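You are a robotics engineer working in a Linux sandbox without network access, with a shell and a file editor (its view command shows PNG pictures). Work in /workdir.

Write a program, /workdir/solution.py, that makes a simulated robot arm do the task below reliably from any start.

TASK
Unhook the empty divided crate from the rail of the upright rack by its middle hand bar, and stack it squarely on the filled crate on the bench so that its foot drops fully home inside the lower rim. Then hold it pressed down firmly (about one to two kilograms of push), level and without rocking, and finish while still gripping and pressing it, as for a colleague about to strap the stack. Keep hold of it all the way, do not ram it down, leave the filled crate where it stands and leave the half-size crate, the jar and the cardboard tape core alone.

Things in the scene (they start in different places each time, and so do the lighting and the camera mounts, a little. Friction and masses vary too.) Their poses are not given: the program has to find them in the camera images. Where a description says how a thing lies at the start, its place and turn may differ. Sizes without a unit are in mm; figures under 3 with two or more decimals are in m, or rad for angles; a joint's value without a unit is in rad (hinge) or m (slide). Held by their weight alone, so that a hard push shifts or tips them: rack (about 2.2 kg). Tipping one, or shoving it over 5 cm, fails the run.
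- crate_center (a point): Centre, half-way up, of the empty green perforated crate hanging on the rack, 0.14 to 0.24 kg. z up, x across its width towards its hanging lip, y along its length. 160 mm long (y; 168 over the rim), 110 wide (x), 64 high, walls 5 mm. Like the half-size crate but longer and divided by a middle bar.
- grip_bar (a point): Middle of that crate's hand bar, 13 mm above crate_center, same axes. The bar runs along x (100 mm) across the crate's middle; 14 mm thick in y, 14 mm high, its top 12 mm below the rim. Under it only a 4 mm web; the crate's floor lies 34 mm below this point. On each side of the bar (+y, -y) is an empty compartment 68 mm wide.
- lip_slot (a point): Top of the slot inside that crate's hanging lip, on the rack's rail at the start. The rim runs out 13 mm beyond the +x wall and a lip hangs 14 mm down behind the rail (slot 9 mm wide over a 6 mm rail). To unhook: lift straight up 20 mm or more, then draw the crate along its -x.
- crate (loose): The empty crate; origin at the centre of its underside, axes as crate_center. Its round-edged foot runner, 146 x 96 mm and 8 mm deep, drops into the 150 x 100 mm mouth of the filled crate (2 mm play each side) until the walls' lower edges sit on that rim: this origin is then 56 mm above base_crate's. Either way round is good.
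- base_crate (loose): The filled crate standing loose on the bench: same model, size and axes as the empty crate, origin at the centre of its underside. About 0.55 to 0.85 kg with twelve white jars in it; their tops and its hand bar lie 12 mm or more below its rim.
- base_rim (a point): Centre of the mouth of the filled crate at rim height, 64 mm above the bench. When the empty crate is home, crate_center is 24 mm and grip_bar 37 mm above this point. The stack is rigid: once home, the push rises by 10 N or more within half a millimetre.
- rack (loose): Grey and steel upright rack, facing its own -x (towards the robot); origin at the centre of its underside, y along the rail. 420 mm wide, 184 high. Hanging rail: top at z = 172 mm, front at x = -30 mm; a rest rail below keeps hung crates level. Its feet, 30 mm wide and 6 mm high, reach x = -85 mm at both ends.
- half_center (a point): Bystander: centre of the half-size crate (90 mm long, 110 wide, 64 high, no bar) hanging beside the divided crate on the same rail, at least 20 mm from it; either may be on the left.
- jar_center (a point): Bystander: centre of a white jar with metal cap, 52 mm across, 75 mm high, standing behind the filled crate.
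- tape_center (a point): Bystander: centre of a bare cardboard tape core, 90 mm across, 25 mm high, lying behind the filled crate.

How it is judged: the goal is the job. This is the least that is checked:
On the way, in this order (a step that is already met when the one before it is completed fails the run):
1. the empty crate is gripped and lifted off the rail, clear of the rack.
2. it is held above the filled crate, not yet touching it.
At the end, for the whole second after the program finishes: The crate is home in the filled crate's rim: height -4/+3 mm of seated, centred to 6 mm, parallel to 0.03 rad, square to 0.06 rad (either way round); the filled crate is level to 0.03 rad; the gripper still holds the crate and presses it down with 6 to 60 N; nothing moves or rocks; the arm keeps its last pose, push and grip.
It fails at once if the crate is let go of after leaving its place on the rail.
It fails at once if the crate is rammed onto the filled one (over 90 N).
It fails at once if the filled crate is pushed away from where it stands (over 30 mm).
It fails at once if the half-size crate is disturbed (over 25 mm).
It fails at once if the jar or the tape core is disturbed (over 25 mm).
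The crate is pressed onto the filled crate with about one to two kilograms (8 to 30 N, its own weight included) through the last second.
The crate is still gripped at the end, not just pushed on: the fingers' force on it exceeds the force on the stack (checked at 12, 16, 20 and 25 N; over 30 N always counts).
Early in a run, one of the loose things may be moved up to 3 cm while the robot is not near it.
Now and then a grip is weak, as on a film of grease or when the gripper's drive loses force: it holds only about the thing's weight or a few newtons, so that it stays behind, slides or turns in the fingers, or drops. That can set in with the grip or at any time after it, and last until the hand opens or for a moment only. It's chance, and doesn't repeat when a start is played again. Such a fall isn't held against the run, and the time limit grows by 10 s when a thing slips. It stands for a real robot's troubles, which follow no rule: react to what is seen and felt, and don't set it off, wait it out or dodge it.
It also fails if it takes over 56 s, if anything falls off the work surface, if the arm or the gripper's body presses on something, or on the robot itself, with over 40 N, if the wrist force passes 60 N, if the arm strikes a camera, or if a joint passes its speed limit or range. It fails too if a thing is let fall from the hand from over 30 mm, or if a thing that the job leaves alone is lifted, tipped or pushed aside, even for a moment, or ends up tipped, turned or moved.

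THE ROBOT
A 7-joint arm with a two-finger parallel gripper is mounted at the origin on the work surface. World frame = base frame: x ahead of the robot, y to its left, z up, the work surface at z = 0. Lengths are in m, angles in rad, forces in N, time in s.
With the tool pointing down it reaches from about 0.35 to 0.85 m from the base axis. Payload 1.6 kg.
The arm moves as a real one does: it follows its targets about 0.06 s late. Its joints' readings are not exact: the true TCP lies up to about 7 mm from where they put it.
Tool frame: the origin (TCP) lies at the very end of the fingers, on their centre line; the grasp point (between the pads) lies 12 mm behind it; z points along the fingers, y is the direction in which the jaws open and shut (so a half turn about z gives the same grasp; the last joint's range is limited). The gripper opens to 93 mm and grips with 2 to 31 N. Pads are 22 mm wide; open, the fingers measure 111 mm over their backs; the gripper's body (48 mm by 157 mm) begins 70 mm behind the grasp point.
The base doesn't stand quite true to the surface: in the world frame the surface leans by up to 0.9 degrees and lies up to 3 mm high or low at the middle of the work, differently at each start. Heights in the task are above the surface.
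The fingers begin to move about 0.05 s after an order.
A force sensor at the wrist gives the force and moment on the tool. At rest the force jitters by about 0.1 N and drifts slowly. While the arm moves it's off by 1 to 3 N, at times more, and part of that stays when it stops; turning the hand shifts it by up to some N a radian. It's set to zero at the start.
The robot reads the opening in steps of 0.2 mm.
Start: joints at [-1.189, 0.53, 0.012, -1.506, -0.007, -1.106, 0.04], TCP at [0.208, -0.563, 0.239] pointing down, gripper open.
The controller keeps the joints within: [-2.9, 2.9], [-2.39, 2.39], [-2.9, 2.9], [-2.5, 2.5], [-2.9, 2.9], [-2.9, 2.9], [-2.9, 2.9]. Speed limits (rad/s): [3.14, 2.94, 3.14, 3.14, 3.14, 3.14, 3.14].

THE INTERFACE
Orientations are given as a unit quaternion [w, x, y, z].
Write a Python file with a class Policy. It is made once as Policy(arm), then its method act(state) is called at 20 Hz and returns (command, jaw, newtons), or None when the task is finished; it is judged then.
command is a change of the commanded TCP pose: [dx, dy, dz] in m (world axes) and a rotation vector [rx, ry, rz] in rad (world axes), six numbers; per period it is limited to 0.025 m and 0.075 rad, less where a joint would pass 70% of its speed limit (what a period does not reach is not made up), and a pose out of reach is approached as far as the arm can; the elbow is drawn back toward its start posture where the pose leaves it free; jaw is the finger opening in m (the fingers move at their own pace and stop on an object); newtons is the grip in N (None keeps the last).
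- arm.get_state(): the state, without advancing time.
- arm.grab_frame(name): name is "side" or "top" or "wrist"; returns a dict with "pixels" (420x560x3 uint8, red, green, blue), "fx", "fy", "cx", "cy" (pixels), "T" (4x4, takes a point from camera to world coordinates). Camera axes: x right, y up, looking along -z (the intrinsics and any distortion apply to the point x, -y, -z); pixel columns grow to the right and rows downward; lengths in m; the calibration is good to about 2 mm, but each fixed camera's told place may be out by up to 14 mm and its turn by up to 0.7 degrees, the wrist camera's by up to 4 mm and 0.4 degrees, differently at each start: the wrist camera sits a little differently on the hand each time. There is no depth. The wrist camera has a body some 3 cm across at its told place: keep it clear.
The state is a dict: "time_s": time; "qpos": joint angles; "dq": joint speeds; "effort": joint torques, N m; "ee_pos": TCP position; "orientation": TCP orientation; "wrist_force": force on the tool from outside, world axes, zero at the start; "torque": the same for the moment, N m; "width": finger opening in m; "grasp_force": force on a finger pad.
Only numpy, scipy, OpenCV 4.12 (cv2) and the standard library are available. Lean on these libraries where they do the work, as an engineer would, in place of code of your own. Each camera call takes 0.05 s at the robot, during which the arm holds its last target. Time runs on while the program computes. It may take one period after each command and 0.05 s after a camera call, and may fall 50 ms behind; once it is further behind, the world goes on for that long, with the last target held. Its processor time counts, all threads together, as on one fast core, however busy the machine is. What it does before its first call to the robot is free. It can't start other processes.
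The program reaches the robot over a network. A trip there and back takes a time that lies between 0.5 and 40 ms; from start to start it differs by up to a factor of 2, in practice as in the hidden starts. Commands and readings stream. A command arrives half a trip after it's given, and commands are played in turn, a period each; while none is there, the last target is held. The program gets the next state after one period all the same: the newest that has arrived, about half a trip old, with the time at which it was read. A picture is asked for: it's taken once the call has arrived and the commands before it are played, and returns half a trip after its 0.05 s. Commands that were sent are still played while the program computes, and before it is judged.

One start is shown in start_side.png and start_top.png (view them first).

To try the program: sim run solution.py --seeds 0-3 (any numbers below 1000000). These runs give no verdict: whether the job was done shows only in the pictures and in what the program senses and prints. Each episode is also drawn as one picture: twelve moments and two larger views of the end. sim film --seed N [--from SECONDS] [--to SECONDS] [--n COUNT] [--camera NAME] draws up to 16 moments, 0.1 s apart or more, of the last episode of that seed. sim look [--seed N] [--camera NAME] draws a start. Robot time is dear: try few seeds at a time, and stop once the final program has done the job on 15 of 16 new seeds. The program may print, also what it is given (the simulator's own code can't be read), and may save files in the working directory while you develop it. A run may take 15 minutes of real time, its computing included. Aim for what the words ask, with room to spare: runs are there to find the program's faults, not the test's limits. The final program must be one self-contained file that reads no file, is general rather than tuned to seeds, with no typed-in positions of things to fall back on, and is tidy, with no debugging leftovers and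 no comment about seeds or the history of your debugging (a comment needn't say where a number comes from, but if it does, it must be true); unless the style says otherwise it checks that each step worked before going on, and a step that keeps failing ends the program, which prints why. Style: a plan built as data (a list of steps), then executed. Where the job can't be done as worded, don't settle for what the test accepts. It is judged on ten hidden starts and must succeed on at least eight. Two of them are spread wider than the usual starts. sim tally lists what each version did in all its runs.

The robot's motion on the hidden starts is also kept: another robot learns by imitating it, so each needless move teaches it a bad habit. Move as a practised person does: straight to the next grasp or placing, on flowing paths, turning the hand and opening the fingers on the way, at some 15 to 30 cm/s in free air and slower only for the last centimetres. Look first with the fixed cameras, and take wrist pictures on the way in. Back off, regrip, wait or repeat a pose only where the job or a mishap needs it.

View /workdir/start_side.png

View /workdir/start_top.png

```bash
cd /workdir; ls -la; sim --help; sim run --help; sim look --help; sim film --help; python3 -c "import numpy,scipy,cv2;print(numpy.__version__,scipy.__version__,cv2.__version__)"; nproc
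```

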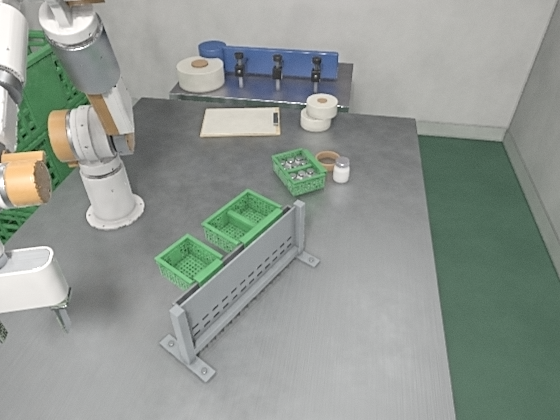

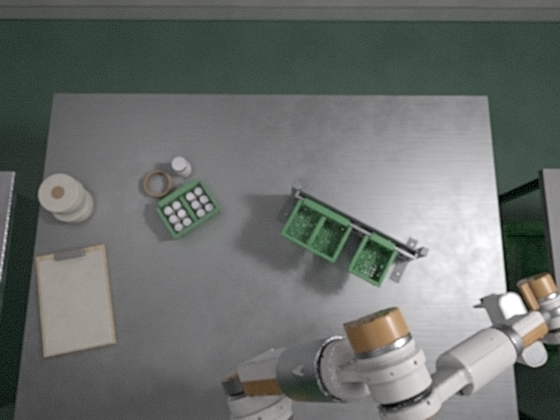

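```text
total 628
drwxr-xr-x  3 agent agent   4096 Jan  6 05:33 .
drwxr-xr-x 23 root  root    4096 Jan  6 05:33 ..
drwxr-xr-x  2 agent agent   4096 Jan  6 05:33 pics
-rw-r--r--  1 agent agent 310035 Jan  1  1970 start_side.png
-rw-r--r--  1 agent agent 316505 Jan  1  1970 start_top.png
usage: sim [-h] {run,look,film,tally} ...

positional arguments:
  {run,look,film,tally}

options:
  -h, --help            show this help message and exit
usage: sim run [-h] [--seeds SEEDS] [--film] program

positional arguments:
  program

options:
  -h, --help     show this help message and exit
  --seeds SEEDS
  --film
usage: sim look [-h] [--seed SEED] [--camera CAMERA]

options:
  -h, --help       show this help message and exit
  --seed SEED
  --camera CAMERA
usage: sim film [-h] [--seed SEED] [--from START] [--to STOP] [--n N]
                [--camera CAMERA]

options:
  -h, --help       show this help message and exit
  --seed SEED
  --from START
  --to STOP
  --n N
  --camera CAMERA
2.3.5 1.16.1 4.12.0
4
```

```bash
cd /workdir; mkdir -p data; cat > cap.py <<'E'
import numpy as np, pickle, time, os
class Policy:
    def __init__(s, arm):
        s.arm=arm
    def act(s, st):
        d={n:s.arm.grab_frame(n) for n in ("side","top","wrist")}
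        d['st']=st
        k=len(os.listdir('/workdir/data'))
        pickle.dump(d,open('/workdir/data/s%03d.pkl'%k,'wb'))
        np.set_printoptions(precision=4,suppress=True)
        if k==0:
          print(st)
          for n in ("side","top","wrist"): print(n,{a:b for a,b in d[n].items() if a!='pixels'})
        return None
E
time sim run cap.py --seeds 0-0; ls data pics; sim tally
```

```text
seed 0: ran (1.51 s)
  peaks (forces smoothed over 0.04 s; joint_speed as a share of its limit): {'wrist_N': 0.02, 'joint_speed': 0.0}
  printed:
    {'time_s': 0.0, 'qpos': array([-1.1888,  0.5299,  0.0119, -1.5056, -0.0066, -1.1061,  0.0404]), 'dq': array([-0.0026, -0.0014, -0.0024, -0.0003,  0.0012,  0.0046,  0.0006]), 'effort': array([ -0.1408, -31.2476,  -1.3156,   9.5859,  -0.4354,   0.0091,
             0.0087]), 'ee_pos': array([ 0.2085, -0.5626,  0.2385]), 'orientation': array([-0.0001,  0.8208, -0.5712,  0.    ]), 'wrist_force': array([0., 0., 0.]), 'torque': array([-0.0017, -0.0011, -0.0026]), 'grasp_force': 0.0, 'width': 0.09320300000000001}
    side {'fx': 425.4447542281447, 'fy': 425.4447542281447, 'cx': 278.8033688065089, 'cy': 201.91686730420744, 'T': array([[ 0.9842, -0.1124,  0.1366,  0.6734],
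           [ 0.1768,  0.6097, -0.7726, -0.9204],
           [ 0.0035,  0.7846,  0.62  ,  0.8282],
           [ 0.    ,  0.    ,  0.    ,  1.    ]])}
    top {'fx': 427.67828432415536, 'fy': 427.67828432415536, 'cx': 271.88527509322387, 'cy': 209.24321807741651, 'T': array([[-0.0295,  0.9781, -0.2062,  0.2649],
           [-0.9995, -0.0311, -0.0048, -0.0521],
           [-0.0111,  0.2059,  0.9785,  1.3563],
           [ 0.    ,  0.    ,  0.    ,  1.    ]])}
    wrist {'fx': 310.13029064851975, 'fy': 310.13029064851975, 'cx': 278.02514972518844, 'cy': 205.7734749593027, 'T': array([[-0.9376,  0.3331,  0.1   ,  0.2171],
           [-0.3478, -0.897 , -0.2728, -0.6443],
           [-0.0012, -0.2906,  0.9569,  0.3889],
           [ 0.    ,  0.    ,  0.    ,  1.    ]])}
1 run
data:
s000.pkl

pics:
version 1, cap.py: 1 runs, on seeds 0; peak wrist force 0 N, highest fall 0 mm, largest shift of a thing to be left alone 0 mm
The program as it stands hasn't run.

real	0m3.714s
user	0m0.044s
sys	0m0.004s
```

```bash
cd /workdir; sim run cap.py --seeds 1-11 | grep -c ran; sim look --seed 1 --camera wrist; ls pics; cat > mont.py <<'E'
import pickle,cv2,numpy as np,glob
fs=sorted(glob.glob('data/s*.pkl'))
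for n in ('side','top','wrist'):
    ims=[pickle.load(open(f,'rb'))[n]['pixels'][...,::-1] for f in fs]
    cv2.imwrite('pics/m_%s.png'%n,np.vstack([np.hstack(ims[i:i+3]) for i in range(0,12,3)]))
np.set_printoptions(precision=3,suppress=True)
for f in fs:
    d=pickle.load(open(f,'rb'))
    print([ (round(d[n]['fx']),d[n]['T'][:3,3]) for n in ('side','top','wrist')], d['st']['ee_pos'])
E
python3 mont.py
```

View /workdir/pics/m_side.png

View /workdir/pics/m_top.png

```text
11
picture: /workdir/pics/look_1.png
look_1.png
[(425, array([ 0.673, -0.92 ,  0.828])), (428, array([ 0.265, -0.052,  1.356])), (310, array([ 0.217, -0.644,  0.389]))] [ 0.208 -0.563  0.238]
[(425, array([ 0.67 , -0.901,  0.864])), (428, array([ 0.251, -0.029,  1.384])), (310, array([ 0.217, -0.644,  0.389]))] [ 0.208 -0.562  0.238]
[(425, array([ 0.64 , -0.885,  0.833])), (428, array([ 0.247, -0.036,  1.376])), (310, array([ 0.217, -0.644,  0.389]))] [ 0.209 -0.563  0.238]
[(425, array([ 0.683, -0.899,  0.848])), (428, array([ 0.253, -0.026,  1.372])), (310, array([ 0.217, -0.644,  0.388]))] [ 0.208 -0.563  0.238]
[(425, array([ 0.695, -0.928,  0.868])), (428, array([ 0.253, -0.037,  1.372])), (310, array([ 0.217, -0.644,  0.388]))] [ 0.208 -0.562  0.238]
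[(425, array([ 0.651, -0.914,  0.846])), (428, array([ 0.253, -0.036,  1.357])), (310, array([ 0.217, -0.644,  0.389]))] [ 0.208 -0.562  0.238]
[(425, array([ 0.679, -0.906,  0.851])), (428, array([ 0.29 , -0.046,  1.37 ])), (310, array([ 0.217, -0.644,  0.389]))] [ 0.208 -0.563  0.238]
[(425, array([ 0.689, -0.914,  0.878])), (428, array([ 0.279, -0.024,  1.373])), (310, array([ 0.217, -0.644,  0.388]))] [ 0.208 -0.563  0.238]
[(425, array([ 0.648, -0.923,  0.849])), (428, array([ 0.224, -0.057,  1.353])), (310, array([ 0.217, -0.644,  0.388]))] [ 0.208 -0.563  0.238]
[(425, array([ 0.693, -0.89 ,  0.855])), (428, array([ 0.271, -0.019,  1.379])), (310, array([ 0.217, -0.644,  0.389]))] [ 0.208 -0.563  0.239]
[(425, array([ 0.678, -0.912,  0.887])), (428, array([ 0.236, -0.031,  1.378])), (310, array([ 0.217, -0.644,  0.388]))] [ 0.208 -0.563  0.238]
[(425, array([ 0.696, -0.891,  0.871])), (428, array([ 0.293, -0.05 ,  1.383])), (310, array([ 0.217, -0.644,  0.388]))] [ 0.208 -0.563  0.238]
```

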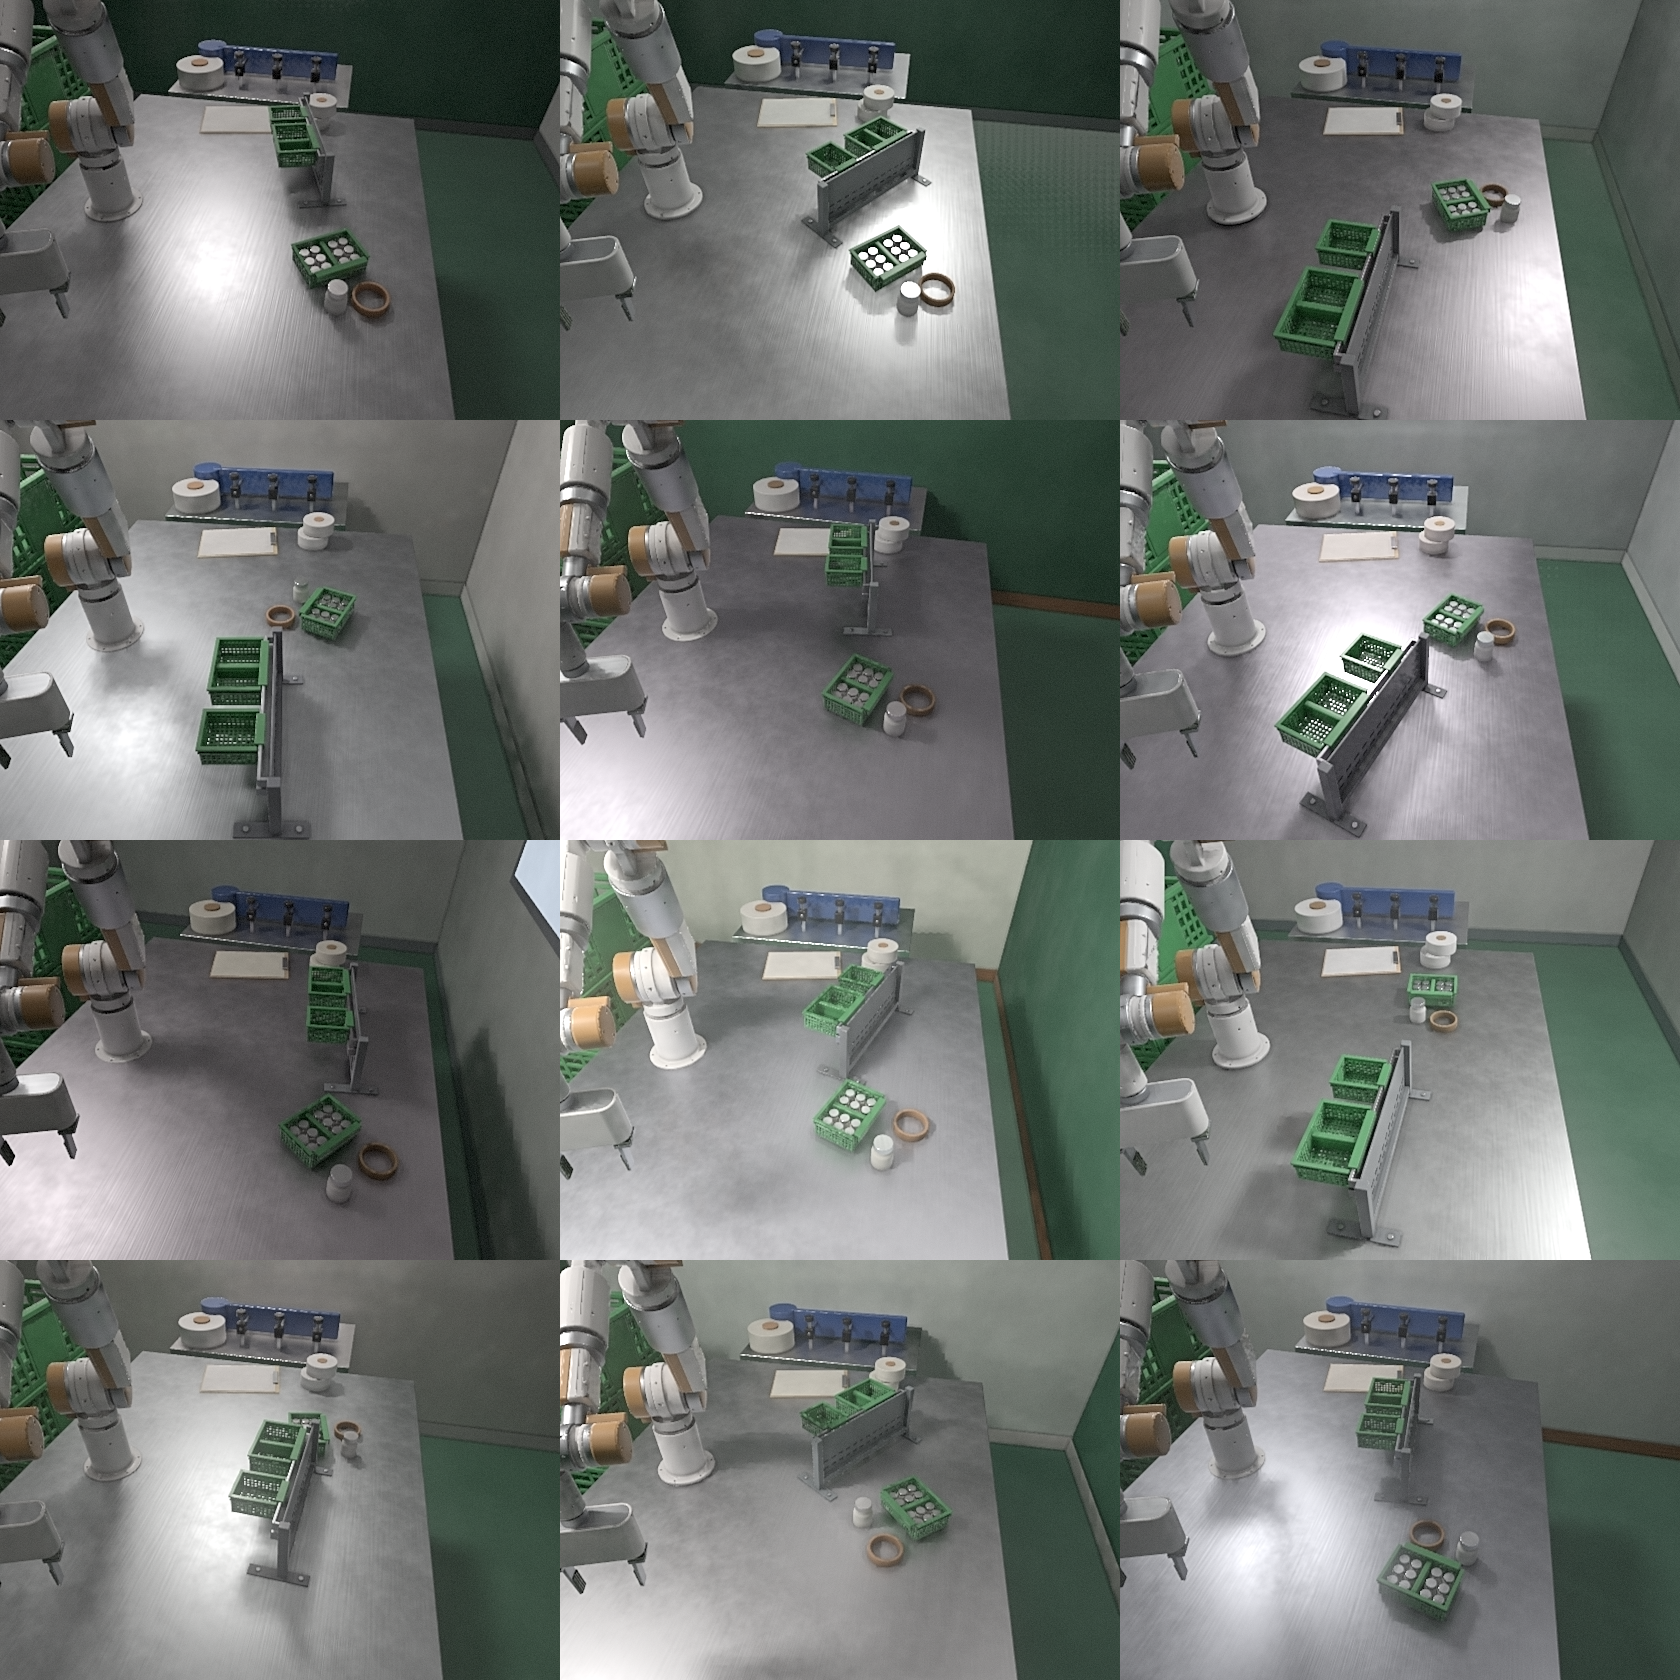

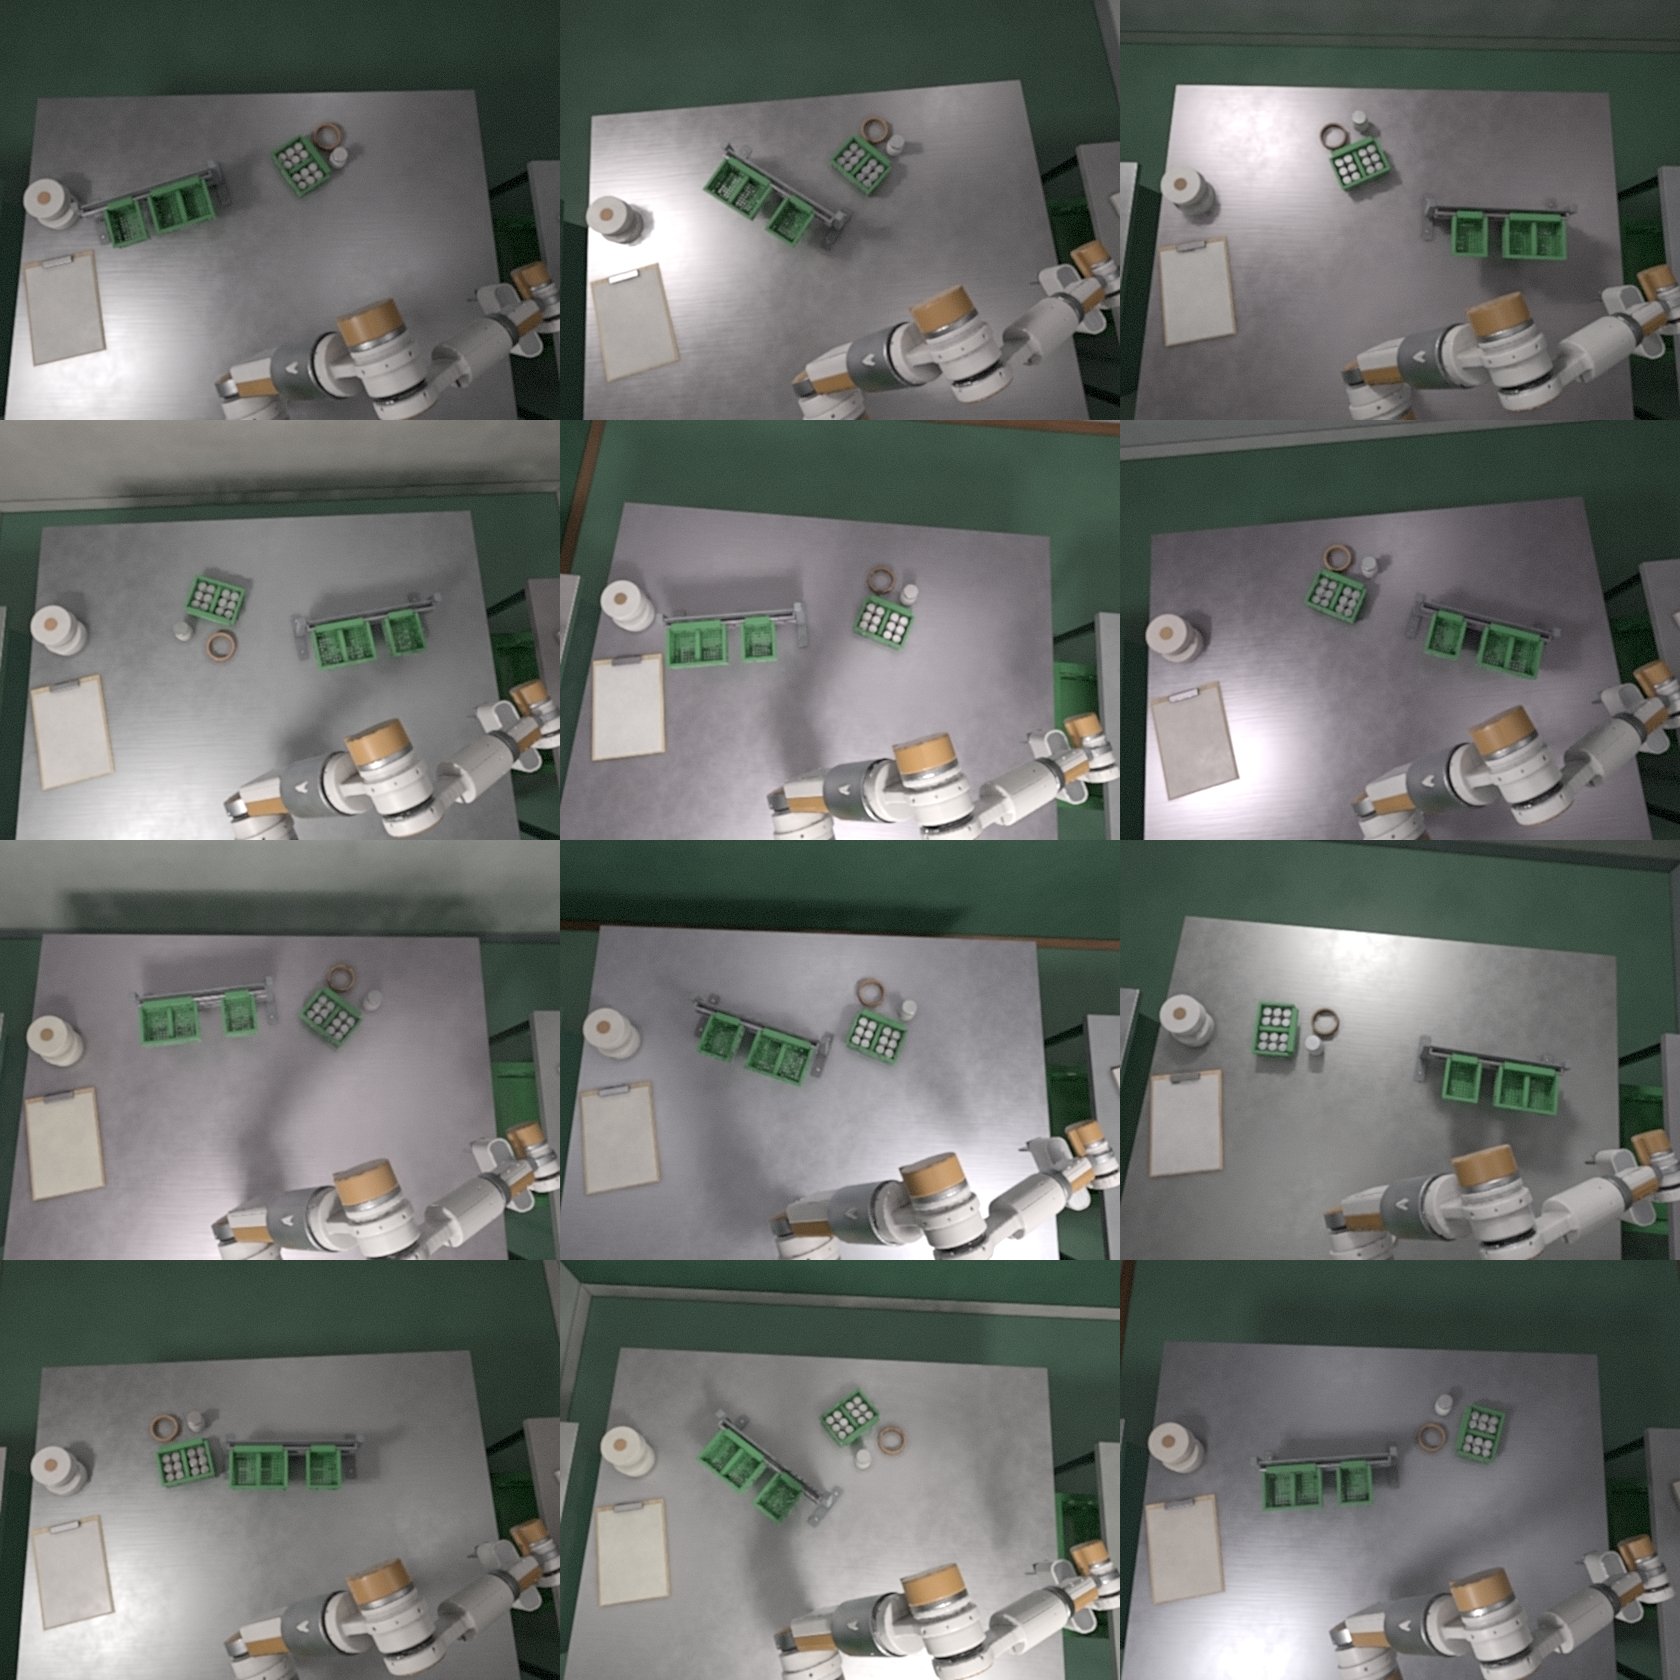

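View /workdir/pics/look_1.png

```bash
cd /workdir; cat > t.py <<'E'
import pickle,glob,numpy as np
from scipy.spatial.transform import Rotation as R
np.set_printoptions(precision=4,suppress=True)
for f in sorted(glob.glob('data/s*.pkl'))[:4]:
    d=pickle.load(open(f,'rb')); st=d['st']
    H=np.eye(4);H[:3,:3]=R.from_quat(st['orientation'],scalar_first=True).as_matrix();H[:3,3]=st['ee_pos']
    print(np.linalg.inv(H)@d['wrist']['T'], d['wrist'].keys(), [d['wrist'][k] for k in ('fx','cx','cy')])
print(H)
E
python3 t.py
```

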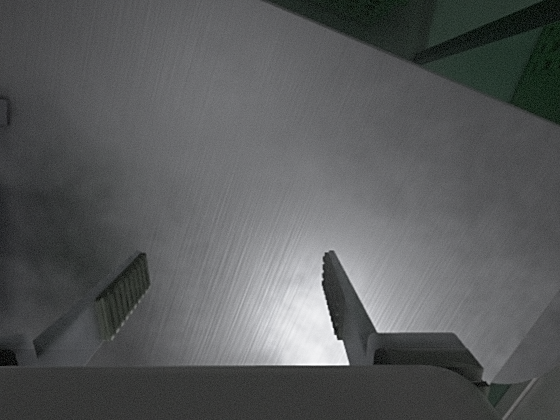

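```text
[[ 0.0005  0.9569  0.2905  0.0796]
 [ 1.     -0.0007  0.0009  0.0203]
 [ 0.001   0.2905 -0.9569 -0.1504]
 [ 0.      0.      0.      1.    ]] dict_keys(['pixels', 'fx', 'fy', 'cx', 'cy', 'T']) [310.13029064851975, 278.02514972518844, 205.7734749593027]
[[ 0.0004  0.9569  0.2905  0.0796]
 [ 1.     -0.0007  0.0009  0.0203]
 [ 0.001   0.2905 -0.9569 -0.1504]
 [ 0.      0.      0.      1.    ]] dict_keys(['pixels', 'fx', 'fy', 'cx', 'cy', 'T']) [310.13029064851975, 278.02514972518844, 205.7734749593027]
[[ 0.0005  0.9569  0.2905  0.0796]
 [ 1.     -0.0007  0.0009  0.0203]
 [ 0.001   0.2905 -0.9569 -0.1505]
 [ 0.      0.      0.      1.    ]] dict_keys(['pixels', 'fx', 'fy', 'cx', 'cy', 'T']) [310.13029064851975, 278.02514972518844, 205.7734749593027]
[[ 0.0005  0.9569  0.2905  0.0796]
 [ 1.     -0.0007  0.0009  0.0203]
 [ 0.001   0.2905 -0.9569 -0.1504]
 [ 0.      0.      0.      1.    ]] dict_keys(['pixels', 'fx', 'fy', 'cx', 'cy', 'T']) [310.13029064851975, 278.02514972518844, 205.7734749593027]
[[ 0.3474 -0.9377 -0.0002  0.2085]
 [-0.9377 -0.3474  0.0008 -0.5626]
 [-0.0008 -0.0001 -1.      0.238 ]
 [ 0.      0.      0.      1.    ]]
```

```bash
cd /workdir; cat > t.py <<'E'
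import pickle,glob,numpy as np,cv2
fs=sorted(glob.glob('data/s*.pkl'))
def rect(fr,z,res=0.002):
    xs=np.arange(0.9,0.3,-res);ys=np.arange(0.6,-0.6,-res)
    X,Y=np.meshgrid(xs,ys,indexing='ij');P=np.stack([X,Y,0*X+z],-1)
    T=fr['T'];c=(P-T[:3,3])@T[:3,:3]
    u=fr['cx']+fr['fx']*c[...,0]/-c[...,2];v=fr['cy']-fr['fy']*c[...,1]/-c[...,2]
    return cv2.remap(fr['pixels'],u.astype('f4'),v.astype('f4'),cv2.INTER_CUBIC)
o=[]
for i in (0,1,7,9,10):
    fr=pickle.load(open(fs[i],'rb'))['top']
    im=rect(fr,0.176);f=im.astype('f4')
    g=f[...,1]-(f[...,0]+f[...,2])/2
    n=g/(f[...,1]+10)
    o.append(np.hstack([im[...,::-1],cv2.cvtColor(np.clip(g*4,0,255).astype('u1'),8),cv2.cvtColor(np.clip(n*500,0,255).astype('u1'),8)]))
cv2.imwrite('pics/t.png',np.vstack(o))
E
python3 t.py
```

View /workdir/pics/t.png

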